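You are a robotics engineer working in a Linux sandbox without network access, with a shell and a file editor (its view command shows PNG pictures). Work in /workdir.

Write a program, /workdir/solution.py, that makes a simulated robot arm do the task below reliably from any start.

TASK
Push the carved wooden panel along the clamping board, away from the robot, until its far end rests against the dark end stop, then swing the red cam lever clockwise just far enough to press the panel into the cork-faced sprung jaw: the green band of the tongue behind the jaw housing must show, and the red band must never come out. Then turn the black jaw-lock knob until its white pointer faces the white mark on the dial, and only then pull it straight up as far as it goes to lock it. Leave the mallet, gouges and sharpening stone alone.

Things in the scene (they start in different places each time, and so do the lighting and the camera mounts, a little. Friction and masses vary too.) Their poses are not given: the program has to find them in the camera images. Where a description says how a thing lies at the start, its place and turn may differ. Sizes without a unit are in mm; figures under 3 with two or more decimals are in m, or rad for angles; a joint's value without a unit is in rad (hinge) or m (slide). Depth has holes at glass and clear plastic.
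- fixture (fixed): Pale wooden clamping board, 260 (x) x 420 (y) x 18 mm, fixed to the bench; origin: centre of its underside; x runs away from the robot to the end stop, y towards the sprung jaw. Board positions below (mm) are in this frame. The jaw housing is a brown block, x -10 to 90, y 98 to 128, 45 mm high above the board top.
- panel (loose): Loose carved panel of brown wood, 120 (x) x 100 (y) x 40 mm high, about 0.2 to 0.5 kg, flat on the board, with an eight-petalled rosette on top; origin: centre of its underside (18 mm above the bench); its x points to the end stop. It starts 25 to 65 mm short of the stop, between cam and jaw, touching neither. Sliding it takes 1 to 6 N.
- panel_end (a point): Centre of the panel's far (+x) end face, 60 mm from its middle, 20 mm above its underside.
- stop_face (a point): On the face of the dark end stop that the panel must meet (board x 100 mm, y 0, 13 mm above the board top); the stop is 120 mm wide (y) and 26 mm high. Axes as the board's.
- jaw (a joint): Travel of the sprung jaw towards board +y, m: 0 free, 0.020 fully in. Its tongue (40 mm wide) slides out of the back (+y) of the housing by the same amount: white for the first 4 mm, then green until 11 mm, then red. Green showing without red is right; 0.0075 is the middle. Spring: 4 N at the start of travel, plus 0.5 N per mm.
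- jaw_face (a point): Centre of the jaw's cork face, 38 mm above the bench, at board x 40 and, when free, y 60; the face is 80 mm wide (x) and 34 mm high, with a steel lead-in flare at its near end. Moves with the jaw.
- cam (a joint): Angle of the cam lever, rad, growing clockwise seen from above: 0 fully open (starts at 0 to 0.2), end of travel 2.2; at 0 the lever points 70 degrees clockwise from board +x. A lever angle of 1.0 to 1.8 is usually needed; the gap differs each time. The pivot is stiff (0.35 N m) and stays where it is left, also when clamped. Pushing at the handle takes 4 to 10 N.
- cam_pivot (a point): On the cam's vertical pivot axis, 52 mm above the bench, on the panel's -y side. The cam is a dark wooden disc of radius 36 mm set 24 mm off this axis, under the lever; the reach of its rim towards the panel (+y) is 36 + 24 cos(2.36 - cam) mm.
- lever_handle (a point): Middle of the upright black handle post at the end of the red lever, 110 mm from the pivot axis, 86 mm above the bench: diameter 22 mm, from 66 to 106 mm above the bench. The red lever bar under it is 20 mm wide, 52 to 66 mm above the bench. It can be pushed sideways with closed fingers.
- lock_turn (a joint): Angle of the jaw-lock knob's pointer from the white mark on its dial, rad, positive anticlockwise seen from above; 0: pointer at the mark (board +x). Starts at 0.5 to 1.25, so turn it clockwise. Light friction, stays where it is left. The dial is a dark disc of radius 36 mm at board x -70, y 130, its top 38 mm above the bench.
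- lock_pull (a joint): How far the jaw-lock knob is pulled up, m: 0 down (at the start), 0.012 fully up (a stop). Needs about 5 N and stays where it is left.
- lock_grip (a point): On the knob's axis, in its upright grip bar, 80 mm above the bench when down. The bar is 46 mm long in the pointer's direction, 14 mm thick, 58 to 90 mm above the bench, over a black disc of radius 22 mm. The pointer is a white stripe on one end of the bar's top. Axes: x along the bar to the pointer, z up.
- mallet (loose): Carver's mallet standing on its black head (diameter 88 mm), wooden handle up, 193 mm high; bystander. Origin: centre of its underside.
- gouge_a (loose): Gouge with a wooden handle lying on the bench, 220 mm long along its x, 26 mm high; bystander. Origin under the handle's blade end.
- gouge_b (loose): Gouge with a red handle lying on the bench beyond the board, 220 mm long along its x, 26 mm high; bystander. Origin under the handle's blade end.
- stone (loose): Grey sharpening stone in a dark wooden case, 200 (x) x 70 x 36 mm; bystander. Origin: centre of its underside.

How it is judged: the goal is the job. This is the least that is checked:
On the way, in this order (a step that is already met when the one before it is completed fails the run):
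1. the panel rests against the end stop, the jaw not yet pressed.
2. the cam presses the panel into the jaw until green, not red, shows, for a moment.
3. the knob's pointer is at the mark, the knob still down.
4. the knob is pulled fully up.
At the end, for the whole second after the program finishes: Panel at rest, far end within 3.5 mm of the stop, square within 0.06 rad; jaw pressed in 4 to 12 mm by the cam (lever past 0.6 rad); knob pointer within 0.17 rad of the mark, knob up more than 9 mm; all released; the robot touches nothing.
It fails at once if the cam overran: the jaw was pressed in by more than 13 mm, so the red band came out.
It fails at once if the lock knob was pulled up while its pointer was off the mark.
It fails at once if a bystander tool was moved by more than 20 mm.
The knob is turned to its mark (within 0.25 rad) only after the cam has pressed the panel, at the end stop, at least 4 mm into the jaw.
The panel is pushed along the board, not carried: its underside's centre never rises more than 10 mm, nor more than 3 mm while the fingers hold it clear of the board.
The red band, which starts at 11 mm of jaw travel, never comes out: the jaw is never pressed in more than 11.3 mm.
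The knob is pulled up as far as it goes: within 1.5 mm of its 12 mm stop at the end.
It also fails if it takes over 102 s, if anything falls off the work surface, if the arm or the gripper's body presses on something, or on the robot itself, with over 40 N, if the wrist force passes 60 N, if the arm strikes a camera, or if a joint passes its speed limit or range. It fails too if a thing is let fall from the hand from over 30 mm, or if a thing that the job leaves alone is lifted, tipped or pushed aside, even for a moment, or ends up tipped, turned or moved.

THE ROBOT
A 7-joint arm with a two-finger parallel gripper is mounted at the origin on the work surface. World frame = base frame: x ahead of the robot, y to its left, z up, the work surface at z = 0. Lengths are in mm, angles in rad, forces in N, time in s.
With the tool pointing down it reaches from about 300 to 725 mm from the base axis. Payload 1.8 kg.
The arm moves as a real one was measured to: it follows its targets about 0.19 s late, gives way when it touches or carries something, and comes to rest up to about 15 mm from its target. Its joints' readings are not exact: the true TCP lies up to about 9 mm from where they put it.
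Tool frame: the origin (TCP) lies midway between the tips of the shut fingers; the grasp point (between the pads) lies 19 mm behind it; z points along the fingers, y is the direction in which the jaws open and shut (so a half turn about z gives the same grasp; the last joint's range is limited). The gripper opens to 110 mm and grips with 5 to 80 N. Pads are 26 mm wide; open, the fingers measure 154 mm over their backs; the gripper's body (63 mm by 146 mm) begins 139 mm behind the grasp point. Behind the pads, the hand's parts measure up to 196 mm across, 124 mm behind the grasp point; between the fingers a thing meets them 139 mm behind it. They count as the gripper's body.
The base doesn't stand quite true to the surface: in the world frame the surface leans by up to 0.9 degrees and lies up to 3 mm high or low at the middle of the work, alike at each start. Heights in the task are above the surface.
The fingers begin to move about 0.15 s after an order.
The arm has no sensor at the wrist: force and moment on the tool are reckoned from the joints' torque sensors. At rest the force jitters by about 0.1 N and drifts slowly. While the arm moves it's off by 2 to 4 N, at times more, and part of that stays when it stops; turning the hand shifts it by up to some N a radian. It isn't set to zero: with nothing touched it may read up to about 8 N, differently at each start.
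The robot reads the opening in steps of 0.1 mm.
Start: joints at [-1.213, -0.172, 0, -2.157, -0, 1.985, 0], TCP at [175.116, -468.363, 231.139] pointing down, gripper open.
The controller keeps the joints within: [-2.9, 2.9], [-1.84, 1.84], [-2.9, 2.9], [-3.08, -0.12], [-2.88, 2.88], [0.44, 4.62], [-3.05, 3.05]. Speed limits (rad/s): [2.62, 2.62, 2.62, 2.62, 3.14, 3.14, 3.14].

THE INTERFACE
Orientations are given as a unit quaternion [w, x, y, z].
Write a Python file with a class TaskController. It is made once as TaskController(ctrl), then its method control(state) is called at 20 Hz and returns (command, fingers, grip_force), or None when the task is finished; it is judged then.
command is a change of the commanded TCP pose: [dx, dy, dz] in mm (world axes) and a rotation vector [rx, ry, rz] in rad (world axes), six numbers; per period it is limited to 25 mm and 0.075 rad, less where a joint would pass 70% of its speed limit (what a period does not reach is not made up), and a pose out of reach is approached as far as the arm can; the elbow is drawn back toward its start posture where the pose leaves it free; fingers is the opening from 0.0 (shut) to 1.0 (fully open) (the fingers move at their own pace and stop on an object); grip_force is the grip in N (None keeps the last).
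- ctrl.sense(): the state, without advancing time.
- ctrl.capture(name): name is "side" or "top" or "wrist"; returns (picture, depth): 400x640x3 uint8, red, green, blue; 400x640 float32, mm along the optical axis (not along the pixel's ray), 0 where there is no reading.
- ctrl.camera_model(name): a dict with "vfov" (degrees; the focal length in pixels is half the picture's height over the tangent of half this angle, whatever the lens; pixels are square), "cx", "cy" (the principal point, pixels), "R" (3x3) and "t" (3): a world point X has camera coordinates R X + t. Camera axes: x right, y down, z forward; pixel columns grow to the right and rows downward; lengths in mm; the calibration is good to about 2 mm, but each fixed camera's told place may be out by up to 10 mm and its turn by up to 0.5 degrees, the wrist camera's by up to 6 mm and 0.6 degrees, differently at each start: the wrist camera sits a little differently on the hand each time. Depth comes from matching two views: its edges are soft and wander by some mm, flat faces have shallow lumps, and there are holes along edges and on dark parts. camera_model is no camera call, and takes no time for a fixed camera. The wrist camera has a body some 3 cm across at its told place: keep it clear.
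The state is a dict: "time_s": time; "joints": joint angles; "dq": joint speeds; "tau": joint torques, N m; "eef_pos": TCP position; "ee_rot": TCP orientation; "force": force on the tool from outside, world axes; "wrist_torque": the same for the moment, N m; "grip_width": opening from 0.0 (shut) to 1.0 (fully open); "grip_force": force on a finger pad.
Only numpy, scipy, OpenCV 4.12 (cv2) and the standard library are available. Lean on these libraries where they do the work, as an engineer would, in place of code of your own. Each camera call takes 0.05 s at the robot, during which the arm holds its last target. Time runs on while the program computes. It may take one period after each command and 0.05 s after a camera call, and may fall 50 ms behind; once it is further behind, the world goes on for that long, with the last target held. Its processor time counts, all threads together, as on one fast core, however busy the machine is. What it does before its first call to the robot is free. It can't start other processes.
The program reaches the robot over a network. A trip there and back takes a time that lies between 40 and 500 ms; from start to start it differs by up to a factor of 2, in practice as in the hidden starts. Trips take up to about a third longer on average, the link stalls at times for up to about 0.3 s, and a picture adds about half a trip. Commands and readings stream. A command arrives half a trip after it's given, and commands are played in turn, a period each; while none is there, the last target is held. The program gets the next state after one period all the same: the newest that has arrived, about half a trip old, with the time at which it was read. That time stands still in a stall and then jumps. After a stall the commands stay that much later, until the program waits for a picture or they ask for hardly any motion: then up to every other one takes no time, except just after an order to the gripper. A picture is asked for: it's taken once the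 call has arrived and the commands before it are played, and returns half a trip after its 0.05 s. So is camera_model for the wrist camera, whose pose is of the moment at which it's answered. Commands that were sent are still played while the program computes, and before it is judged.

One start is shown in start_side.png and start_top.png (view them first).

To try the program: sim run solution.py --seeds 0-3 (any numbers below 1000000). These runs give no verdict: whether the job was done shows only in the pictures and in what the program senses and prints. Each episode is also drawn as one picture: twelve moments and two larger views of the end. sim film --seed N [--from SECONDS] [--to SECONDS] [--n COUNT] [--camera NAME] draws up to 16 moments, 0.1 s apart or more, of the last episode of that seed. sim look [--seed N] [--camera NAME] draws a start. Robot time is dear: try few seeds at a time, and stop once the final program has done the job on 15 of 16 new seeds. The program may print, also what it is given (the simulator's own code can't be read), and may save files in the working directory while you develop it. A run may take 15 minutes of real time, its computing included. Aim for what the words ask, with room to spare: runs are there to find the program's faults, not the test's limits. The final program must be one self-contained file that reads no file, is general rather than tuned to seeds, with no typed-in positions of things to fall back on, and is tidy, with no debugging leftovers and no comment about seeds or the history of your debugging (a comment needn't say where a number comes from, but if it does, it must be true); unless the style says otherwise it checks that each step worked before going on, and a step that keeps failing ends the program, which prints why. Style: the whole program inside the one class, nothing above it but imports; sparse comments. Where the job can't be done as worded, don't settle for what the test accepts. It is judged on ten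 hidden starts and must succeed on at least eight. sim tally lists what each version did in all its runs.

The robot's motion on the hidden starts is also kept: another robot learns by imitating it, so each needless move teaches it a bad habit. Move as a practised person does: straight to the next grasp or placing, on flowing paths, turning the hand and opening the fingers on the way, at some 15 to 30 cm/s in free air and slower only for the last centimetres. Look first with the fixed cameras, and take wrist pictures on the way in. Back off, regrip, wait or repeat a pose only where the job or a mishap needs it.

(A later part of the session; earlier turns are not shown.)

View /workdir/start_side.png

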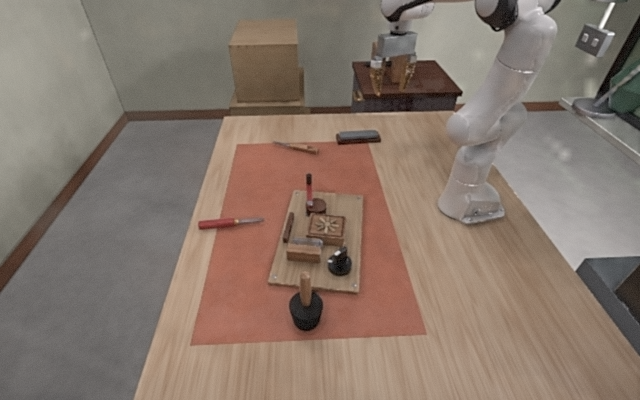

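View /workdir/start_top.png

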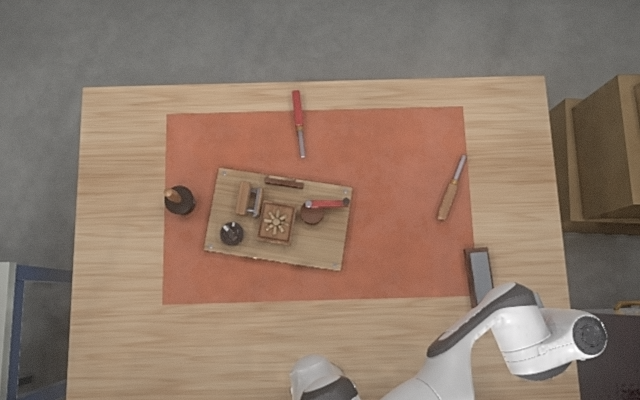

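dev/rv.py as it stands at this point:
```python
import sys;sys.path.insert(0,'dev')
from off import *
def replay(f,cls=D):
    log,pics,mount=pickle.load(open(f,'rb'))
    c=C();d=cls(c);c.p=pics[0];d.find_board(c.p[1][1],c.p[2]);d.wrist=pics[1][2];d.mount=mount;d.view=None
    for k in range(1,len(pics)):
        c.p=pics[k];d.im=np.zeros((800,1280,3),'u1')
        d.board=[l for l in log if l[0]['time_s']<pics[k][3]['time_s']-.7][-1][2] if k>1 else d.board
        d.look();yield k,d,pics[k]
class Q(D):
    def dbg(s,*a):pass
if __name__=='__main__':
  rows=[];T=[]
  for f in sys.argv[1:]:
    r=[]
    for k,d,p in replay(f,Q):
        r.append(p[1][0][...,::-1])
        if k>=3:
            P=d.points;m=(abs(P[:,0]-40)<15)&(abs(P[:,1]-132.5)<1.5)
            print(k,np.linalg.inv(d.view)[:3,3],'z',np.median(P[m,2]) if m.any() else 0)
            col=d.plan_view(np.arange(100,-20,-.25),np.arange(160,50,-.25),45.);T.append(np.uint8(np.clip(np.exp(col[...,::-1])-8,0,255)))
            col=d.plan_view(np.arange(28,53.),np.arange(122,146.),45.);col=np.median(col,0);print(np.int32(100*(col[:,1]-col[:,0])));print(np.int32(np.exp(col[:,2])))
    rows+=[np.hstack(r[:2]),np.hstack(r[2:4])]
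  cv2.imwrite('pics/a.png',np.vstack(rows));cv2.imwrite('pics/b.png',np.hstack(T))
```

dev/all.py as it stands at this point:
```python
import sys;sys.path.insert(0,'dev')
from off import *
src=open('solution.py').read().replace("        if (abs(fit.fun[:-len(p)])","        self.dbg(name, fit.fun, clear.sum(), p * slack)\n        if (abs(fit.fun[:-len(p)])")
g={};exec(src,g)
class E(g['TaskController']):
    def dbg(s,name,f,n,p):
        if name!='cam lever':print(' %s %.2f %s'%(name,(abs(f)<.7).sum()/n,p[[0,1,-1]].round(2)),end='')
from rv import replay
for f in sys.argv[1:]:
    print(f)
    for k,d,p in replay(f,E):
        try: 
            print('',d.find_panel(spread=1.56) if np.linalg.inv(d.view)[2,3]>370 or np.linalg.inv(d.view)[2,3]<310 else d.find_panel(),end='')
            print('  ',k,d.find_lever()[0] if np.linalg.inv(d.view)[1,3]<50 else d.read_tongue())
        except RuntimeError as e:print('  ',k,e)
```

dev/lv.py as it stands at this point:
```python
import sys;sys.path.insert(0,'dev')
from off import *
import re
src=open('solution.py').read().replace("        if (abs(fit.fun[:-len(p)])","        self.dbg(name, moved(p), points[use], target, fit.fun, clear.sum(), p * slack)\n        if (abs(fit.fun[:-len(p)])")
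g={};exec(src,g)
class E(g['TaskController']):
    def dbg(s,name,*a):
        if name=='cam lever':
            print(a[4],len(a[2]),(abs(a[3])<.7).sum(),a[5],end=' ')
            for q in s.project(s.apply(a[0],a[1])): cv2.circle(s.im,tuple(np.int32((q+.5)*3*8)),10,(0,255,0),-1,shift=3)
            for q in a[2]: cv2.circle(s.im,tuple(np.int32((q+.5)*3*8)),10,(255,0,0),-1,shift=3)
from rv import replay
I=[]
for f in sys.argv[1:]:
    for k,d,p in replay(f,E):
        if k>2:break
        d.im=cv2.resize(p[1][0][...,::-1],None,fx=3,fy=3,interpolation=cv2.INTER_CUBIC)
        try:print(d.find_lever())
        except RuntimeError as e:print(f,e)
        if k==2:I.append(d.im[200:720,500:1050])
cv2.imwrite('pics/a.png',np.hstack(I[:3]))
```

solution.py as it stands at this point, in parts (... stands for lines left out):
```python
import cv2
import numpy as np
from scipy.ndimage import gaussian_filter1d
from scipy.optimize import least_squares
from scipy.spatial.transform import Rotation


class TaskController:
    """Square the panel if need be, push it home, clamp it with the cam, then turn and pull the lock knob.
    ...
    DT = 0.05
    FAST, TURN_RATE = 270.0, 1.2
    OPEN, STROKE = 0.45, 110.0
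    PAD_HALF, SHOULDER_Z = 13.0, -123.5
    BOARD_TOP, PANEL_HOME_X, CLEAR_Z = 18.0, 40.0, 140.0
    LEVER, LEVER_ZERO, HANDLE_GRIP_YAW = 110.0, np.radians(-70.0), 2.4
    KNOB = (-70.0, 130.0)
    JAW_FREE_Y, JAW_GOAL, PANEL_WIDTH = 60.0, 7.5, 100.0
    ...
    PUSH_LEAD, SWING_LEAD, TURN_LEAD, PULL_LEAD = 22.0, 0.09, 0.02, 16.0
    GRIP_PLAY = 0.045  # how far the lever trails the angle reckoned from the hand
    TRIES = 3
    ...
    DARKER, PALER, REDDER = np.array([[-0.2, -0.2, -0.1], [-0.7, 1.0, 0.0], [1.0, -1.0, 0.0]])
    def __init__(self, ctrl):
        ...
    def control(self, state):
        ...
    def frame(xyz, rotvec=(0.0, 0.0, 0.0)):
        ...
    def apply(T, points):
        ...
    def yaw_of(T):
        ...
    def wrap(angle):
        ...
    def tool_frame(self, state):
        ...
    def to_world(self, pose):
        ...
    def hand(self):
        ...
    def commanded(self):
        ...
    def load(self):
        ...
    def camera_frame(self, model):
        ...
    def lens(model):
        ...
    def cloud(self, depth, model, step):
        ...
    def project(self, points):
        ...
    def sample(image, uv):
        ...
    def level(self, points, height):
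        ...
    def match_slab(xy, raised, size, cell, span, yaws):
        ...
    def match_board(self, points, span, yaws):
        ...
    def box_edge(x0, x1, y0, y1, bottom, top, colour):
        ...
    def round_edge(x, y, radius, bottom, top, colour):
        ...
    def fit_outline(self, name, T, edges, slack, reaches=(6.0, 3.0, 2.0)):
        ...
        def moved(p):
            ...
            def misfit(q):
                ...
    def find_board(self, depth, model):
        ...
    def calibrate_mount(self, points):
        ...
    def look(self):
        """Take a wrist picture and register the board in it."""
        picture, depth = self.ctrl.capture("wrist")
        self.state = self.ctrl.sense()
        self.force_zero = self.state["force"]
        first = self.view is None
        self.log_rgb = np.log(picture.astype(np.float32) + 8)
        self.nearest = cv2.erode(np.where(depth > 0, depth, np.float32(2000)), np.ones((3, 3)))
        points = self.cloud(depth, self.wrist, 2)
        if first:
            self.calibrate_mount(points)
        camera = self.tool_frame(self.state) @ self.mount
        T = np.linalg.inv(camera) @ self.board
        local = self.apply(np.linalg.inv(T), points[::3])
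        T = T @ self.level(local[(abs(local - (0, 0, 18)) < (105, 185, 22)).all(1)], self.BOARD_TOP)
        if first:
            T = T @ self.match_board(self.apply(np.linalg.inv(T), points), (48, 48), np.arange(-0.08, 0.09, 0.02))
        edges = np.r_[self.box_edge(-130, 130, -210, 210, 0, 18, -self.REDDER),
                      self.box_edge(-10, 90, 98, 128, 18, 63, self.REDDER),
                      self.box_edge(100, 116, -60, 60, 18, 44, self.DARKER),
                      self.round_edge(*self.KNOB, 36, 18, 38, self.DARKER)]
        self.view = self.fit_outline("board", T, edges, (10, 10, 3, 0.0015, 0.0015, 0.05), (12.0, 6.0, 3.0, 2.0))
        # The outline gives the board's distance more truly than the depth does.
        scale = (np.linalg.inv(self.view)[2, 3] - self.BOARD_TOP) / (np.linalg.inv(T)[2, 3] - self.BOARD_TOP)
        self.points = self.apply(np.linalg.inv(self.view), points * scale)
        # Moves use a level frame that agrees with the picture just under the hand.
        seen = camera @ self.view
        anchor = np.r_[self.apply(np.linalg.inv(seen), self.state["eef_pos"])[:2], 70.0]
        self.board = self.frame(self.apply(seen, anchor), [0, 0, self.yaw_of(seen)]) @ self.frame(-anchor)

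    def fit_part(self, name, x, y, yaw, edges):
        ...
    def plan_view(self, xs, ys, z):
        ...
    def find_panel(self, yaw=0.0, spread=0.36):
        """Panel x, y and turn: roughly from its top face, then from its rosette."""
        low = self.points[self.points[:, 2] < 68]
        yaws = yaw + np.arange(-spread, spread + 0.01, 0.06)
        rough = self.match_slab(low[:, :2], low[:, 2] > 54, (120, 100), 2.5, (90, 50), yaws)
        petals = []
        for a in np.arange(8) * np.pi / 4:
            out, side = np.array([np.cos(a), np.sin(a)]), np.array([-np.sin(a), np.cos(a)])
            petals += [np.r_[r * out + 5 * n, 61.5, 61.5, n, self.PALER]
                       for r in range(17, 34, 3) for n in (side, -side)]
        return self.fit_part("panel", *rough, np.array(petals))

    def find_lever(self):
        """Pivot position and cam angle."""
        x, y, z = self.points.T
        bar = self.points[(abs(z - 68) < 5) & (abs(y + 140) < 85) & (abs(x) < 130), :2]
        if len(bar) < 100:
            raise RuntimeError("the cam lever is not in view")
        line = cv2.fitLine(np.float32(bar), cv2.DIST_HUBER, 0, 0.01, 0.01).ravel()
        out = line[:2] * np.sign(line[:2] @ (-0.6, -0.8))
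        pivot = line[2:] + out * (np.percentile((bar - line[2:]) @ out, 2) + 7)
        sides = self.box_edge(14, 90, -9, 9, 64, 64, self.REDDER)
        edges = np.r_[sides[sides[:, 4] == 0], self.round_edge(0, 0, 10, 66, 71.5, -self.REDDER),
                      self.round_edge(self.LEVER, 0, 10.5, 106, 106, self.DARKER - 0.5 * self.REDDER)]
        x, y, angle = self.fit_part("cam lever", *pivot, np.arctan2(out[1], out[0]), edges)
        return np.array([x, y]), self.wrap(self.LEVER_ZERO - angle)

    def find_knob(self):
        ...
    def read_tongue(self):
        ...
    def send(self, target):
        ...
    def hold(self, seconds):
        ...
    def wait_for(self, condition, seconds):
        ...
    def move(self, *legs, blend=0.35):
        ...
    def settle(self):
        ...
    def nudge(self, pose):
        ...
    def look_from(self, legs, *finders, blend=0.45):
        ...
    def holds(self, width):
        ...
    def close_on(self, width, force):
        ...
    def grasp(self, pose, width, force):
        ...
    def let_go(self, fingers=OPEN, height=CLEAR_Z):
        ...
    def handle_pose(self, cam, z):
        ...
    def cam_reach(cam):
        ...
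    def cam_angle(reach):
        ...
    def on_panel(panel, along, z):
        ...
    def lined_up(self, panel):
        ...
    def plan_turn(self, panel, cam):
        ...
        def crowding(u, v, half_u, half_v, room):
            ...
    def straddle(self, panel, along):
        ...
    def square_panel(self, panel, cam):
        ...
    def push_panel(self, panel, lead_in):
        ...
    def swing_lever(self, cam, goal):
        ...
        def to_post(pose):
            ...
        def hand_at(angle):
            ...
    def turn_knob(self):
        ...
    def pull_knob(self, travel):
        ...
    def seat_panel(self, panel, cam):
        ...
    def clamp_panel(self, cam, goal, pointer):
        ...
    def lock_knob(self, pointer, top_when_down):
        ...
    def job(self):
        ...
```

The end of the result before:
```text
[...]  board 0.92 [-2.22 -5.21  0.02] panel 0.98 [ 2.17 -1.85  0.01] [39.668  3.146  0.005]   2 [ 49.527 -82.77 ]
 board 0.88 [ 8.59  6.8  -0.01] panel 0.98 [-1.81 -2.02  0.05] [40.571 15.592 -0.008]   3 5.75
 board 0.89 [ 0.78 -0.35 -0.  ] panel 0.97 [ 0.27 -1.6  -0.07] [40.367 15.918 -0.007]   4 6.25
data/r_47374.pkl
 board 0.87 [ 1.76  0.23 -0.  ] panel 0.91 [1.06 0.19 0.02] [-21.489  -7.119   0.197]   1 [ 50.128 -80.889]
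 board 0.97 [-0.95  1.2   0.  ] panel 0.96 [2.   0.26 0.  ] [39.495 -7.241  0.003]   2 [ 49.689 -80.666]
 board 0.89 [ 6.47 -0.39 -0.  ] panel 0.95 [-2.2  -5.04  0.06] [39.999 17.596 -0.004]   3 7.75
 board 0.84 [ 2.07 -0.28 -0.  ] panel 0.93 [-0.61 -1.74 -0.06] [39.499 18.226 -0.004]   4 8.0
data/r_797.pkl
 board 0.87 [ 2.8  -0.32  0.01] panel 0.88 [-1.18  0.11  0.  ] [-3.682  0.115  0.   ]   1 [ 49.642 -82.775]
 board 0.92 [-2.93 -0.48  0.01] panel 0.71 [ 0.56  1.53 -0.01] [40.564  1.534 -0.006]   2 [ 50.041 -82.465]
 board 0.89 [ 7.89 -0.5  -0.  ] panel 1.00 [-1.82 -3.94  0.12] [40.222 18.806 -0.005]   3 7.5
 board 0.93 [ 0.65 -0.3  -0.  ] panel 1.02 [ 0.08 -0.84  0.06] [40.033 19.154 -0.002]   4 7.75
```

```bash
cd /workdir; sed -i 's/(12.0, 6.0, 3.0, 2.0))/(18.0, 9.0, 4.0, 2.0))/' solution.py; cat > dev/st.py <<'E'
import sys;sys.path.insert(0,'dev')
from rv import *
rng=np.random.default_rng(0);E=[]
for f in sys.argv[1:]:
    log,pics,mount=pickle.load(open(f,'rb'))
    for k,d,p in replay(f,Q):
        V=d.view.copy();B=d.board.copy()
        for j in range(4):
            a=rng.uniform(0,7);m=13 if k>1 else 25
            if k==1:d.view=None
            d.board=B@d.frame([m*np.cos(a),m*np.sin(a),rng.uniform(-5,5)],[0,0,rng.uniform(-.02,.02)])
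            try:d.look();e=np.abs((np.linalg.inv(V)@d.view)[:2,3]).max()
            except RuntimeError as x:e=99
            E.append(e)
            if e>1:print(f,k,e)
        d.view=V;d.board=B
print(len(E),np.percentile(E,[50,95,100]))
E
python3 dev/st.py data/r_*; python3 dev/all.py data/r_* | grep -o "\].*" | sed 's/.*\] \[/[/' | head -70 | paste - - -
```

```text
data/r_27478.pkl 2 18.665529981990908
256 [ 0.021  0.26  18.666]
[-21.205   3.461  -0.014]   1 [ 50.148 -82.937]	[38.755  6.927  0.004]   2 [ 49.866 -82.781]	[39.593 17.799 -0.016]   3 6.75
[38.862 18.292 -0.003]   4 7.25	[38.845 18.321 -0.007]   5 7.25	[ 2.605 -0.314  0.002]   1 [ 49.769 -82.244]
[39.791 -0.564  0.003]   2 [ 49.648 -82.277]	[40.541 16.722 -0.002]   3 6.5	[40.469 16.91  -0.001]   4 7.0
[-38.916   7.18   -0.671]   1 [ 50.366 -84.248]	[-39.12    6.932  -0.664]   2 [ 50.033 -84.611]	[39.632 -2.504  0.008]   3 [ 49.552 -84.4  ]
[39.812 17.485 -0.004]   4 7.0	[39.317 18.268  0.002]   5 7.25	[-12.308   1.812  -0.023]   1 [ 50.612 -79.746]
[39.925  3.25  -0.001]   2 [ 49.603 -80.277]	[40.484 17.206  0.002]   3 7.0	[40.524 17.531  0.001]   4 7.0
[-37.585 -17.823   1.   ]   1 [ 49.764 -80.185]	[-37.357 -18.163   1.001]   2 0.0	[34.857 -0.856 -0.018]   3 [ 50.165 -80.227]
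[39.599 -1.258 -0.005]   4 [ 50.219 -80.21 ]	[39.923 12.103  0.002]   5 0.0	[39.452 12.797  0.002]   6 [ 50.098 -79.885]
[39.85  17.078  0.003]   7 7.25	[39.779 17.374  0.001]   8 7.75	[39.428 17.528  0.001]   9 8.0
[-46.139   3.95   -0.214]   1 [ 50.33  -79.784]	[-46.021   4.162  -0.217]   2 [ 50.426 -79.336]	[39.647  2.131 -0.012]   3 [ 50.023 -78.986]
[39.556 18.076 -0.   ]   4 7.75	[39.648 18.522 -0.004]   5 8.0	[-35.918 -12.443   1.021]   1 [ 49.924 -85.766]
[-35.814 -12.555   1.024]   2 the cam lever is not in view	[39.484  1.523  0.005]   3 [ 49.958 -85.865]	[39.696 18.457 -0.003]   4 8.0
[38.9   19.184  0.002]   5 8.0	[-16.236  -0.897   0.013]   1 [ 50.2   -82.163]	[40.064 -2.049 -0.004]   2 [ 49.89 -82.28]
[40.029 -2.098 -0.004]   3 [ 49.876 -82.37 ]	[40.018 17.27   0.001]   4 7.0	[39.721 16.959 -0.001]   5 7.0
[-32.202   2.241  -0.729]   1 [ 50.029 -83.844]	[-32.658   2.061  -0.724]   2 the cam lever does not match its outline	[39.503 -7.244  0.002]   3 [ 49.463 -84.12 ]
[40.099 15.209  0.   ]   4 5.25	[40.228 15.287  0.004]   5 0.0	[-46.218  -9.15    1.234]   1 [ 50.408 -84.221]
[-45.751  -9.573   1.245]   2 the cam lever is not in view	[39.691  1.961 -0.011]   3 [ 49.795 -84.254]	[39.996 18.922 -0.011]   4 8.0
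[39.029 19.42  -0.004]   5 8.0	[7.559 1.117 0.   ]   1 [ 50.27  -83.078]	[39.717  3.135  0.004]   2 [ 49.544 -82.763]
[40.586 15.573 -0.008]   3 5.75	[40.346 15.935 -0.007]   4 6.25	[-21.472  -7.121   0.197]   1 [ 50.099 -80.925]
[39.514 -7.262  0.002]   2 [ 49.728 -80.68 ]	[39.997 17.582 -0.004]   3 7.75	[39.569 18.132 -0.004]   4 8.0
[-3.7    0.106  0.   ]   1 [ 49.673 -82.737]	[40.603  1.657 -0.009]   2 [ 50.032 -82.462]	[40.216 18.843 -0.005]   3 7.5
[40.043 19.087 -0.003]   4 7.75
```

```bash
cd /workdir; sim run solution.py --seeds 1000-1007
```

```text
seed 1000: ran (23.24 s, 0.29 s of it while the program computed)
  peaks (forces smoothed over 0.04 s; joint_speed as a share of its limit): {'wrist_N': 11.24, 'joint_speed': 0.51}
  printed:
    Finished: panel -0.3 mm from the stop, 0.002 rad from square; jaw in 7.5 mm; pointer at 0.02 rad; knob up 12.1 mm
seed 1001: ran (6.02 s, 0.33 s of it while the program computed)
  peaks (forces smoothed over 0.04 s; joint_speed as a share of its limit): {'wrist_N': 2.38, 'joint_speed': 0.18}
  printed:
    Stopped at 4.4 s: the cam lever does not match its outline
seed 1002: ran (29.41 s, 0.37 s of it while the program computed)
  peaks (forces smoothed over 0.04 s; joint_speed as a share of its limit): {'wrist_N': 10.53, 'joint_speed': 0.47}
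  printed:
    Finished: panel 0.9 mm from the stop, -0.007 rad from square; jaw in 7.8 mm; pointer at 0.04 rad; knob up 11.3 mm
seed 1003: ran (28.53 s, 0.3 s of it while the program computed)
  peaks (forces smoothed over 0.04 s; joint_speed as a share of its limit): {'wrist_N': 9.93, 'joint_speed': 0.48}
  printed:
    Finished: panel -0.8 mm from the stop, 0.000 rad from square; jaw in 7.0 mm; pointer at 0.00 rad; knob up 12.2 mm
seed 1004: ran (29.25 s, 0.32 s of it while the program computed)
  peaks (forces smoothed over 0.04 s; joint_speed as a share of its limit): {'wrist_N': 10.09, 'joint_speed': 0.5}
  printed:
    Finished: panel 0.4 mm from the stop, -0.003 rad from square; jaw in 8.0 mm; pointer at 0.00 rad; knob up 11.9 mm
seed 1005: ran (27.72 s, 0.38 s of it while the program computed)
  peaks (forces smoothed over 0.04 s; joint_speed as a share of its limit): {'wrist_N': 9.98, 'joint_speed': 0.47}
  printed:
    Finished: panel -0.0 mm from the stop, 0.002 rad from square; jaw in 8.0 mm; pointer at 0.00 rad; knob up 11.9 mm
seed 1006: ran (22.59 s, 0.3 s of it while the program computed)
  peaks (forces smoothed over 0.04 s; joint_speed as a share of its limit): {'wrist_N': 11.5, 'joint_speed': 0.51}
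  printed:
    Finished: panel 0.4 mm from the stop, 0.000 rad from square; jaw in 7.2 mm; pointer at 0.00 rad; knob up 11.9 mm
seed 1007: ran (22.07 s, 0.33 s of it while the program computed)
  peaks (forces smoothed over 0.04 s; joint_speed as a share of its limit): {'wrist_N': 11.77, 'joint_speed': 0.53}
  printed:
    Finished: panel 0.3 mm from the stop, -0.003 rad from square; jaw in 7.2 mm; pointer at 0.04 rad; knob up 12.0 mm
seed 1000 drawn, picture: /workdir/pics/film_136_1000.png
seed 1001 drawn, picture: /workdir/pics/film_136_1001.png
seed 1002 drawn, picture: /workdir/pics/film_136_1002.png
seed 1003 drawn, picture: /workdir/pics/film_136_1003.png
seed 1004 drawn, picture: /workdir/pics/film_136_1004.png
seed 1005 drawn, picture: /workdir/pics/film_136_1005.png
seed 1006 drawn, picture: /workdir/pics/film_136_1006.png
seed 1007 drawn, picture: /workdir/pics/film_136_1007.png
8 run
```

```bash
cd /workdir; python3 dev/mk.py 0; f=$(sim run dev/dbg.py --seeds 1001 | tee /dev/stderr | grep -o "data/r_.*pkl"); sed -i 's/if k==2:I.append(d.im\[200:720,500:1050\])/I.append(d.im)/; s/np.hstack(I\[:3\])/I[0]/' dev/lv.py; python3 dev/lv.py $f
```

View /workdir/pics/a.png

```text
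116 42 28 [ 3.526 -0.526 -0.012] data/r_27927.pkl the cam lever does not match its outline
116 55 25 [ 2.745 -0.198 -0.006] data/r_27927.pkl the cam lever does not match its outline
seed 1001: ran (6.09 s, 0.37 s of it while the program computed)
  peaks (forces smoothed over 0.04 s; joint_speed as a share of its limit): {'wrist_N': 2.41, 'joint_speed': 0.18}
  printed:
    Stopped at 4.4 s: the cam lever does not match its outline
    /workdir/data/r_27927.pkl
seed 1001 drawn, picture: /workdir/pics/film_137_1001.png
1 run
```

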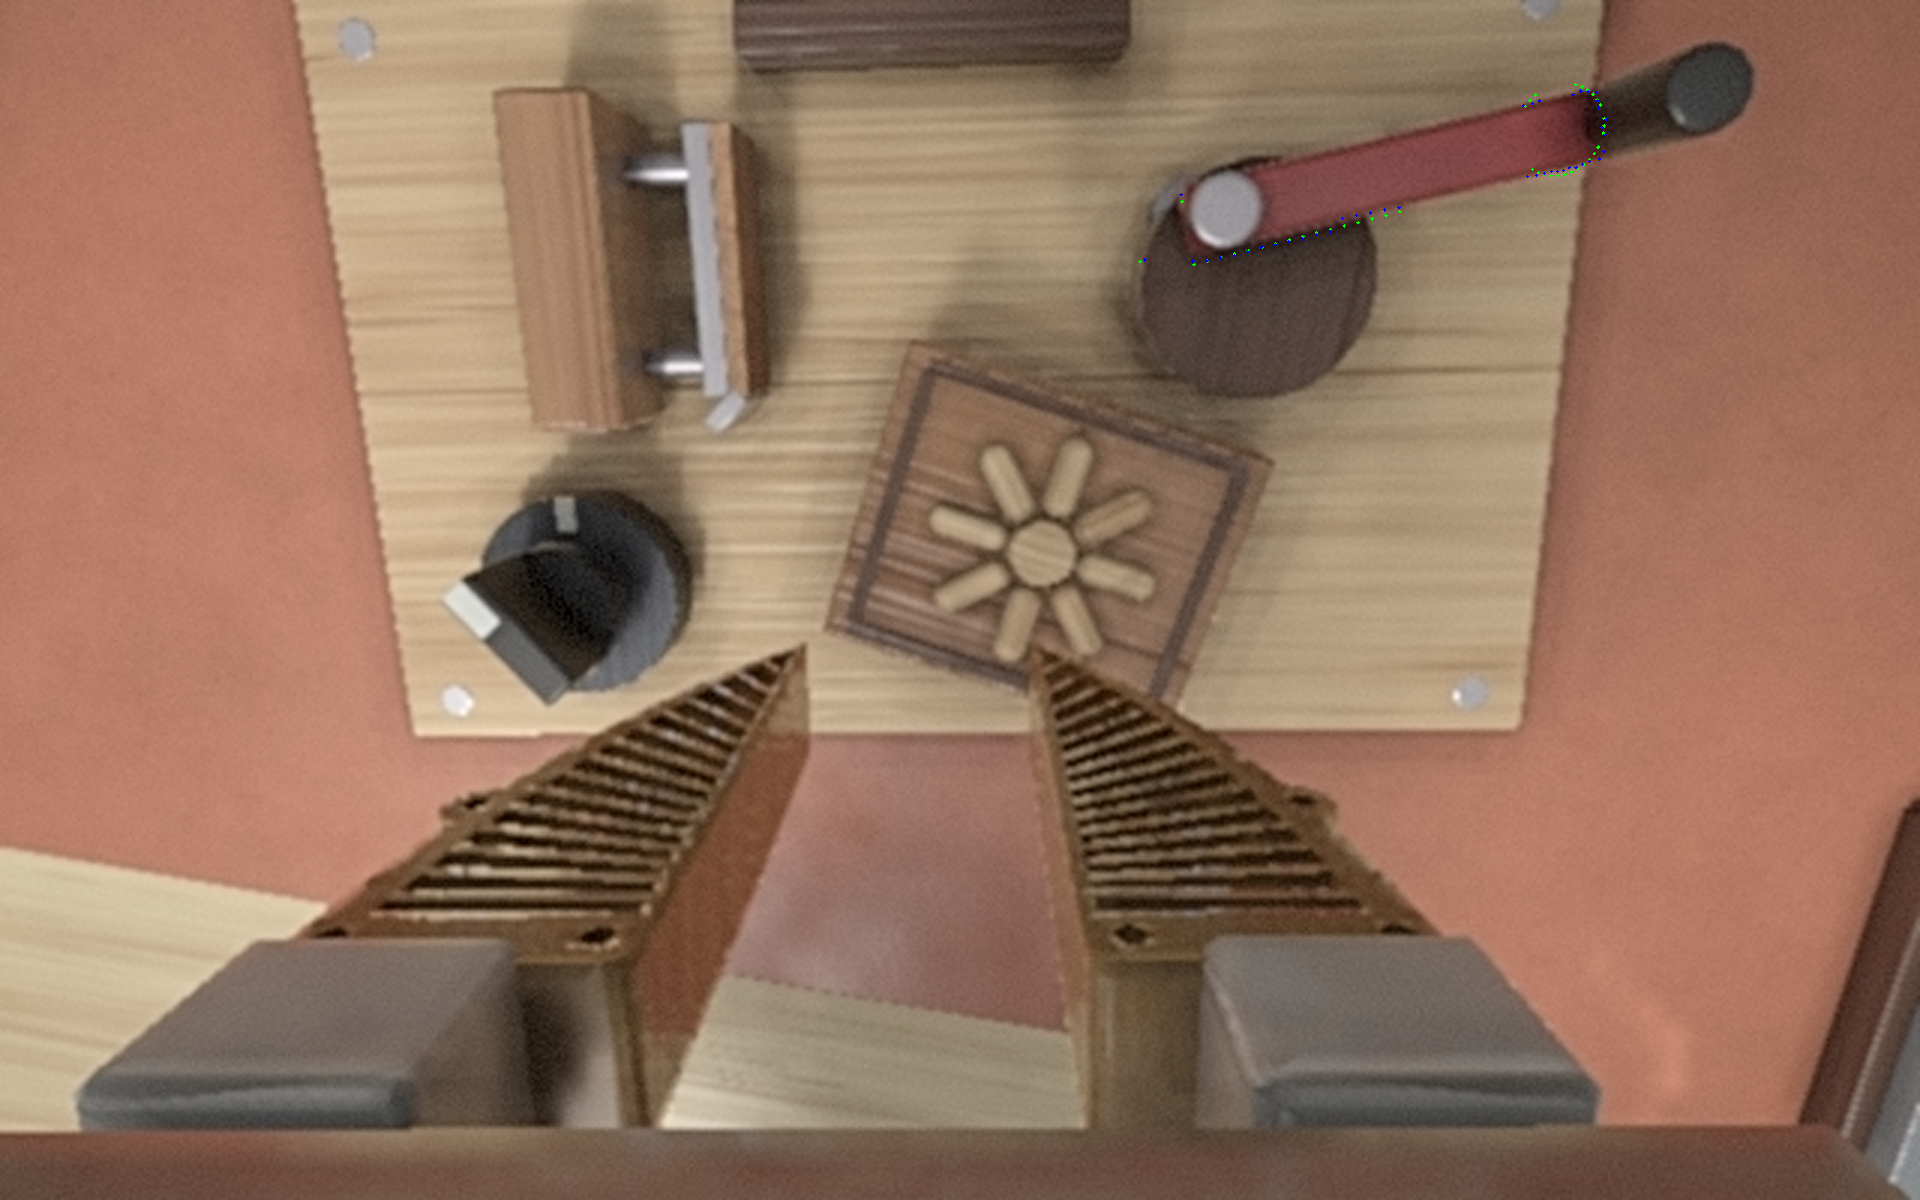

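```bash
cd /workdir; python3 - <<'E'
s=open('solution.py').read()
def rep(a,b):
    global s
    assert a in s,a
    s=s.replace(a,b)
rep('''        line = cv2.fitLine''','''        cells = tuple(((bar - bar.min(0)) / 4).astype(int).T)
        filled = np.zeros((70, 50), bool)
        filled[cells] = True
        blobs = label(filled, np.ones((3, 3)))[0][cells]
        bar = bar[blobs == np.bincount(blobs).argmax()]
        line = cv2.fitLine''')
rep("import gaussian_filter1d","import gaussian_filter1d, label")
rep("2.5, (90, 50), yaws","2.5, (100, 70), yaws")
open('solution.py','w').write(s)
E
python3 dev/all.py data/r_* | grep -o "\].*" | sed 's/.*\] \[/[/' | paste - - - ; python3 dev/mk.py 0; sim run dev/dbg.py --seeds 1001
```

```text
[-21.205   3.461  -0.014]   1 [ 50.149 -82.969]	[38.755  6.927  0.004]   2 [ 49.866 -82.792]	[39.593 17.799 -0.016]   3 6.75
[38.862 18.292 -0.003]   4 7.25	[38.845 18.321 -0.007]   5 7.25	[ 2.605 -0.314  0.002]   1 [ 49.81  -82.227]
[39.791 -0.564  0.003]   2 [ 49.641 -82.282]	[40.541 16.722 -0.002]   3 6.5	[40.469 16.91  -0.001]   4 7.0
[-38.916   7.18   -0.671]   1 [ 50.362 -84.278]	[-39.12    6.932  -0.664]   2 [ 50.034 -84.632]	[39.632 -2.504  0.008]   3 [ 49.516 -84.42 ]
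[39.812 17.485 -0.004]   4 7.0	[39.317 18.268  0.002]   5 7.25	[-12.308   1.812  -0.023]   1 [ 50.616 -79.742]
[39.925  3.25  -0.001]   2 [ 49.592 -80.281]	[40.484 17.206  0.002]   3 7.0	[40.524 17.531  0.001]   4 7.0
[-37.585 -17.823   1.   ]   1 [ 49.772 -80.202]	[-37.357 -18.163   1.001]   2 0.0	[34.857 -0.856 -0.018]   3 [ 50.167 -80.224]
[39.599 -1.258 -0.005]   4 [ 50.221 -80.205]	[39.923 12.103  0.002]   5 0.0	[39.452 12.797  0.002]   6 [ 50.089 -79.878]
[39.85  17.078  0.003]   7 7.25	[39.779 17.374  0.001]   8 7.75	[39.428 17.528  0.001]   9 8.0
[-46.139   3.95   -0.214]   1 [ 50.33  -79.784]	[-46.021   4.162  -0.217]   2 [ 50.394 -79.37 ]	[39.647  2.131 -0.012]   3 [ 50.019 -78.988]
[39.556 18.076 -0.   ]   4 7.75	[39.648 18.522 -0.004]   5 8.0	[-35.918 -12.443   1.021]   1 [ 49.923 -85.803]
[-35.814 -12.555   1.024]   2 the cam lever is not in view	[39.484  1.523  0.005]   3 [ 49.949 -85.868]	[39.696 18.457 -0.003]   4 8.0
[38.9   19.184  0.002]   5 8.0	[-16.236  -0.897   0.013]   1 [ 50.215 -82.13 ]	[40.064 -2.049 -0.004]   2 [ 49.913 -82.287]
[40.029 -2.098 -0.004]   3 [ 49.899 -82.367]	[40.018 17.27   0.001]   4 7.0	[39.721 16.959 -0.001]   5 7.0
[-32.202   2.241  -0.729]   1 [ 50.027 -83.949]	[-32.658   2.061  -0.724]   2 [ 49.854 -84.625]	[39.503 -7.244  0.002]   3 [ 49.465 -84.128]
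[40.099 15.209  0.   ]   4 5.25	[40.228 15.287  0.004]   5 0.0	[-46.218  -9.15    1.234]   1 [ 50.415 -84.231]
[-45.751  -9.573   1.245]   2 the cam lever is not in view	[39.691  1.961 -0.011]   3 [ 49.802 -84.26 ]	[39.996 18.922 -0.011]   4 8.0
[39.029 19.42  -0.004]   5 8.0	[-51.176 -32.044   1.238]   1 [ 49.983 -84.015]	[-51.291 -31.939   1.237]   2 [ 49.803 -84.006]
[-51.275 -32.111   1.241]   3 [ 49.863 -84.061]	[7.559 1.117 0.   ]   1 [ 50.27  -83.078]	[39.717  3.135  0.004]   2 [ 49.56  -82.753]
[40.586 15.573 -0.008]   3 5.75	[40.346 15.935 -0.007]   4 6.25	[-21.472  -7.121   0.197]   1 [ 50.106 -80.851]
[39.514 -7.262  0.002]   2 [ 49.701 -80.69 ]	[39.997 17.582 -0.004]   3 7.75	[39.569 18.132 -0.004]   4 8.0
[-3.7    0.106  0.   ]   1 [ 49.643 -82.707]	[40.603  1.657 -0.009]   2 [ 50.038 -82.455]	[40.216 18.843 -0.005]   3 7.5
[40.043 19.087 -0.003]   4 7.75		
seed 1001: ran (28.67 s, 0.23 s of it while the program computed)
  peaks (forces smoothed over 0.04 s; joint_speed as a share of its limit): {'wrist_N': 10.75, 'joint_speed': 0.47}
  printed:
    3.6 look [array([-51.192, -32.047,   1.239]), array([ 49.976, -84.02 ,   0.154]), array([ 0.72 , 90.279])]
         plan 15 [-60.  -3.   0.]
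    5.8 look [array([-51.191, -32.2  ,   1.237])]
         miss [-2.196 -1.342  0.059 -0.024]
    6.8   straddle True [-1.413 -2.057  8.864 -0.02 ] [-0.739 -0.632 -1.567]
         plan 15 [-60.  -3.   0.]
    9.3   rest [-42.912  -1.744  38.609   0.021] [4.388 1.256 6.088 0.021] [-2.022  3.746  6.528]
    13.1   rest [-32.271  -2.968  33.374   0.001] [-21.271  -0.962   0.374   0.001] [-8.989  2.539  2.724]
    15.5 look [array([39.27 , -3.869, -0.   ]), array([ 49.321, -84.203,   0.144])]
    16.9   grasp True [-2.411  0.314 -1.218 -0.01 ] [-1.197  0.809  2.283]
    19.4   rest [ -52.219 -124.298   73.802   -0.433] [ 4.83  -9.341 -4.198  0.021] [ 0.945 -1.292 -1.507]
    22.1 look [array([7.25]), array([ 0.68 , 90.652])]
    23.3   grasp True [-3.444  1.503 -0.452  0.012] [-0.365 -4.707 -0.123]
    24.6   rest [-74.107 133.581  66.533   0.006] [-4.107  3.581 -0.467  0.026] [-5.576  3.835  6.238]
    25.8   rest [-74.584 133.402  78.912  -0.004] [ -4.584   3.402 -16.088   0.016] [ 0.06   3.808 -7.598]
    27.2 look [array([  0.02 , 102.558])]
    Finished: panel 0.1 mm from the stop, -0.007 rad from square; jaw in 7.8 mm; pointer at 0.02 rad; knob up 11.9 mm
    /workdir/data/r_27927.pkl
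seed 1001 drawn, picture: /workdir/pics/film_138_1001.png
1 run
```

```bash
cd /workdir; sim run solution.py --seeds 2000-2007 | grep -v -E "drawn|printed"
```

```text
seed 2000: ran (22.77 s, 0.29 s of it while the program computed)
  peaks (forces smoothed over 0.04 s; joint_speed as a share of its limit): {'wrist_N': 10.79, 'joint_speed': 0.5}
    Finished: panel 0.4 mm from the stop, -0.004 rad from square; jaw in 7.0 mm; pointer at 0.02 rad; knob up 12.1 mm
seed 2001: ran (22.63 s, 0.3 s of it while the program computed)
  peaks (forces smoothed over 0.04 s; joint_speed as a share of its limit): {'wrist_N': 8.98, 'joint_speed': 0.46}
    Finished: panel -0.0 mm from the stop, 0.001 rad from square; jaw in 7.5 mm; pointer at 0.04 rad; knob up 12.0 mm
seed 2002: ran (23.05 s, 0.22 s of it while the program computed)
  peaks (forces smoothed over 0.04 s; joint_speed as a share of its limit): {'wrist_N': 11.89, 'joint_speed': 0.53}
    Finished: panel 0.3 mm from the stop, 0.001 rad from square; jaw in 7.5 mm; pointer at 0.02 rad; knob up 11.7 mm
seed 2003: ran (22.35 s, 0.31 s of it while the program computed)
  peaks (forces smoothed over 0.04 s; joint_speed as a share of its limit): {'wrist_N': 9.68, 'joint_speed': 0.47}
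    Finished: panel 0.3 mm from the stop, -0.004 rad from square; jaw in 7.5 mm; pointer at 0.00 rad; knob up 11.9 mm
seed 2004: ran (22.24 s, 0.21 s of it while the program computed)
  peaks (forces smoothed over 0.04 s; joint_speed as a share of its limit): {'wrist_N': 10.65, 'joint_speed': 0.48}
    Finished: panel 0.2 mm from the stop, 0.003 rad from square; jaw in 7.5 mm; pointer at 0.02 rad; knob up 11.8 mm
seed 2005: ran (22.93 s, 0.31 s of it while the program computed)
  peaks (forces smoothed over 0.04 s; joint_speed as a share of its limit): {'wrist_N': 10.43, 'joint_speed': 0.46}
    Finished: panel 0.2 mm from the stop, -0.003 rad from square; jaw in 7.0 mm; pointer at 0.00 rad; knob up 12.0 mm
seed 2006: ran (22.04 s, 0.17 s of it while the program computed)
  peaks (forces smoothed over 0.04 s; joint_speed as a share of its limit): {'wrist_N': 10.62, 'joint_speed': 0.51}
    Finished: panel 0.4 mm from the stop, -0.008 rad from square; jaw in 7.5 mm; pointer at 0.02 rad; knob up 11.6 mm
seed 2007: ran (28.17 s, 0.22 s of it while the program computed)
  peaks (forces smoothed over 0.04 s; joint_speed as a share of its limit): {'wrist_N': 9.72, 'joint_speed': 0.46}
    Finished: panel -0.1 mm from the stop, 0.005 rad from square; jaw in 7.2 mm; pointer at 0.02 rad; knob up 12.2 mm
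8 run
```

```bash
cd /workdir; sim run solution.py --seeds 2008-2015 | grep -v -E "drawn|printed"; sim tally | tail -15; python3 - <<'E'
import cv2,glob,numpy as np
T=[]
for n in range(2000,2016):
    im=cv2.imread(sorted(glob.glob('pics/film_*_%d.png'%n))[-1]);t=cv2.resize(im[675:],None,fx=.55,fy=.55,interpolation=cv2.INTER_AREA);cv2.putText(t,str(n),(5,40),0,.6,(255,255,255),2);T.append(t)
T+=[T[0]*0]*2
cv2.imwrite('pics/a.png',np.vstack([np.hstack(T[i:i+3]) for i in range(0,18,3)]))
E
awk 'length>120' solution.py; grep -n "dbg\|seed\|open(" solution.py; python3 -m pyflakes solution.py 2>/dev/null
```

View /workdir/pics/a.png

```text
seed 2008: ran (29.65 s, 0.35 s of it while the program computed)
  peaks (forces smoothed over 0.04 s; joint_speed as a share of its limit): {'wrist_N': 9.87, 'joint_speed': 0.5}
    Finished: panel 0.8 mm from the stop, 0.002 rad from square; jaw in 8.0 mm; pointer at 0.00 rad; knob up 11.8 mm
seed 2009: ran (23.3 s, 0.31 s of it while the program computed)
  peaks (forces smoothed over 0.04 s; joint_speed as a share of its limit): {'wrist_N': 10.1, 'joint_speed': 0.52}
    Finished: panel 0.4 mm from the stop, 0.001 rad from square; jaw in 7.2 mm; pointer at 0.00 rad; knob up 12.1 mm
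seed 2010: ran (6.22 s, 0.3 s of it while the program computed)
  peaks (forces smoothed over 0.04 s; joint_speed as a share of its limit): {'wrist_N': 1.99, 'joint_speed': 0.18}
    Stopped at 4.6 s: the panel does not match its outline
seed 2011: ran (22.06 s, 0.25 s of it while the program computed)
  peaks (forces smoothed over 0.04 s; joint_speed as a share of its limit): {'wrist_N': 11.02, 'joint_speed': 0.5}
    Finished: panel 1.0 mm from the stop, -0.000 rad from square; jaw in 8.0 mm; pointer at 0.04 rad; knob up 11.7 mm
seed 2012: ran (21.12 s, 0.15 s of it while the program computed)
  peaks (forces smoothed over 0.04 s; joint_speed as a share of its limit): {'wrist_N': 10.07, 'joint_speed': 0.48}
    Finished: panel -0.3 mm from the stop, 0.001 rad from square; jaw in 7.2 mm; pointer at 0.00 rad; knob up 11.9 mm
seed 2013: ran (22.37 s, 0.3 s of it while the program computed)
  peaks (forces smoothed over 0.04 s; joint_speed as a share of its limit): {'wrist_N': 10.66, 'joint_speed': 0.47}
    Finished: panel 0.7 mm from the stop, -0.000 rad from square; jaw in 7.2 mm; pointer at 0.04 rad; knob up 12.0 mm
seed 2014: ran (21.76 s, 0.26 s of it while the program computed)
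  peaks (forces smoothed over 0.04 s; joint_speed as a share of its limit): {'wrist_N': 10.88, 'joint_speed': 0.49}
    Finished: panel 0.3 mm from the stop, 0.004 rad from square; jaw in 7.0 mm; pointer at 0.00 rad; knob up 12.1 mm
seed 2015: ran (22.51 s, 0.33 s of it while the program computed)
  peaks (forces smoothed over 0.04 s; joint_speed as a share of its limit): {'wrist_N': 10.67, 'joint_speed': 0.47}
    Finished: panel 0.5 mm from the stop, 0.004 rad from square; jaw in 8.0 mm; pointer at 0.02 rad; knob up 11.9 mm
8 run
versions 1-4: 14 runs
version 5, dev/dbg.py: 4 runs, on seeds 2-5; peak wrist force 14 N, highest fall 0 mm, largest shift of a thing to be left alone 0 mm
version 6, dev/where.py: 40 runs, on seeds 10-49; peak wrist force 0 N, highest fall 0 mm, largest shift of a thing to be left alone 0 mm
version 7, dev/dbg.py: 2 runs, on seeds 16,37; peak wrist force 11 N, highest fall 0 mm, largest shift of a thing to be left alone 0 mm
version 8, dev/fault.py: 1 runs, on seeds 25; peak wrist force 1 N, highest fall 0 mm, largest shift of a thing to be left alone 0 mm
version 9, dev/where.py: 60 runs, on seeds 10-69; peak wrist force 0 N, highest fall 0 mm, largest shift of a thing to be left alone 0 mm
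version 10, dev/dbg.py: 3 runs, on seeds 12,16,25; peak wrist force 11 N, highest fall 0 mm, largest shift of a thing to be left alone 0 mm
version 11, dev/fault.py: 1 runs, on seeds 19; peak wrist force 8 N, highest fall 0 mm, largest shift of a thing to be left alone 0 mm
version 12, dev/dbg.py: 3 runs, on seeds 43,53,66; peak wrist force 11 N, highest fall 0 mm, largest shift of a thing to be left alone 0 mm
version 13, solution.py: 8 runs, on seeds 1000-1007; peak wrist force 12 N, highest fall 0 mm, largest shift of a thing to be left alone 0 mm
version 14, dev/dbg.py: 1 runs, on seeds 1001; peak wrist force 2 N, highest fall 0 mm, largest shift of a thing to be left alone 0 mm
version 15, dev/dbg.py: 1 runs, on seeds 1001; peak wrist force 11 N, highest fall 0 mm, largest shift of a thing to be left alone 0 mm
version 16, solution.py as it stands: 16 runs, on seeds 2000-2015; peak wrist force 12 N, highest fall 0 mm, largest shift of a thing to be left alone 0 mm
```

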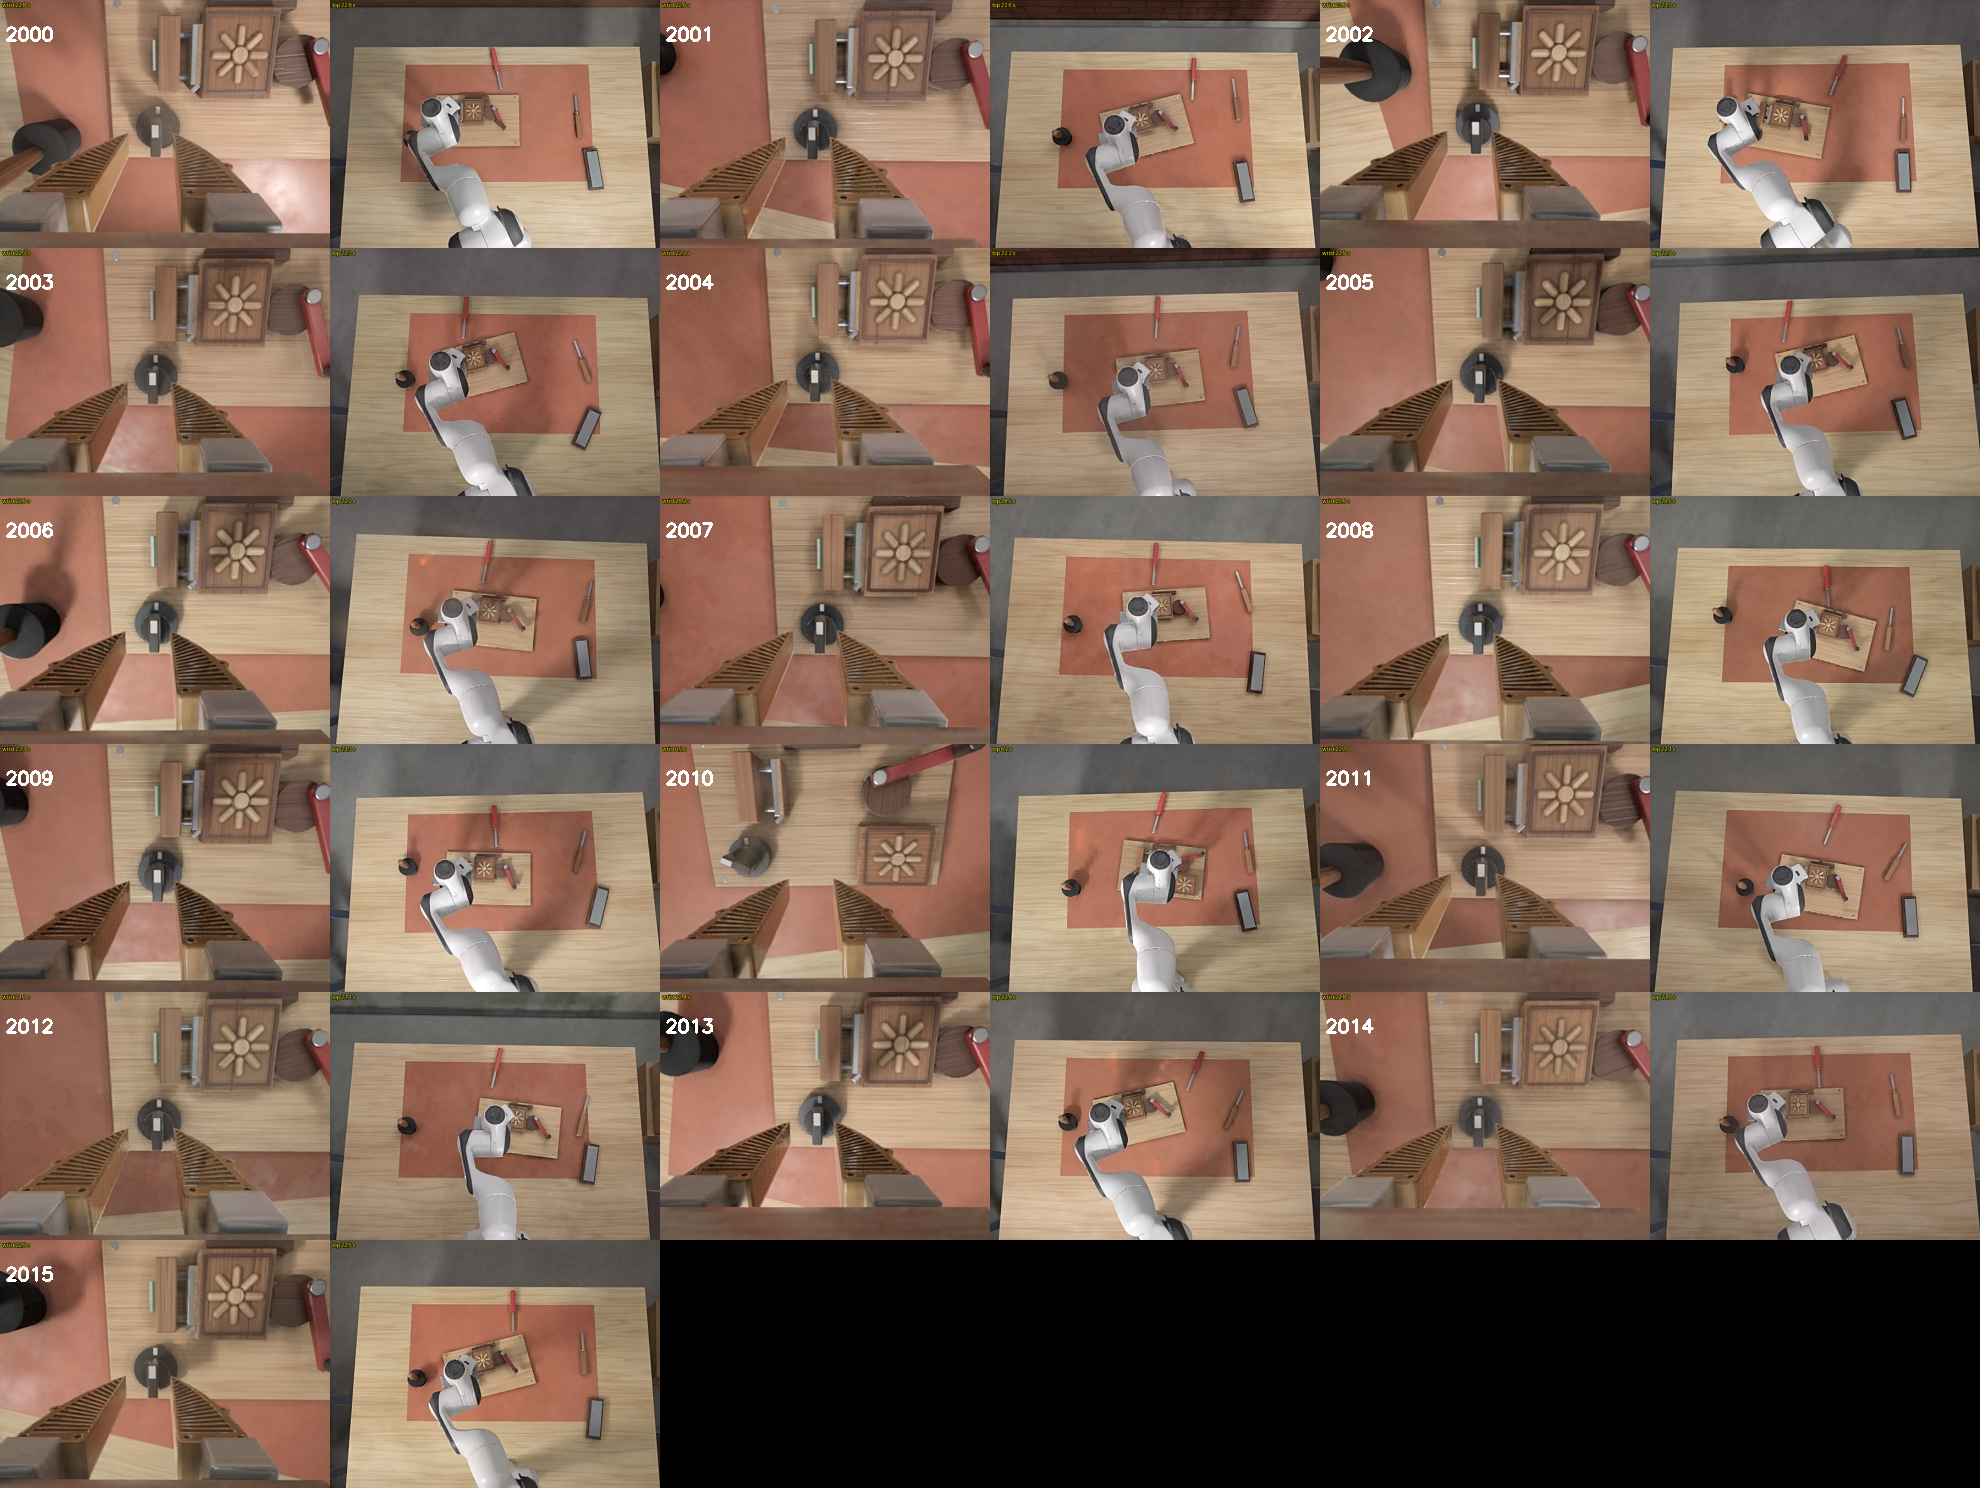

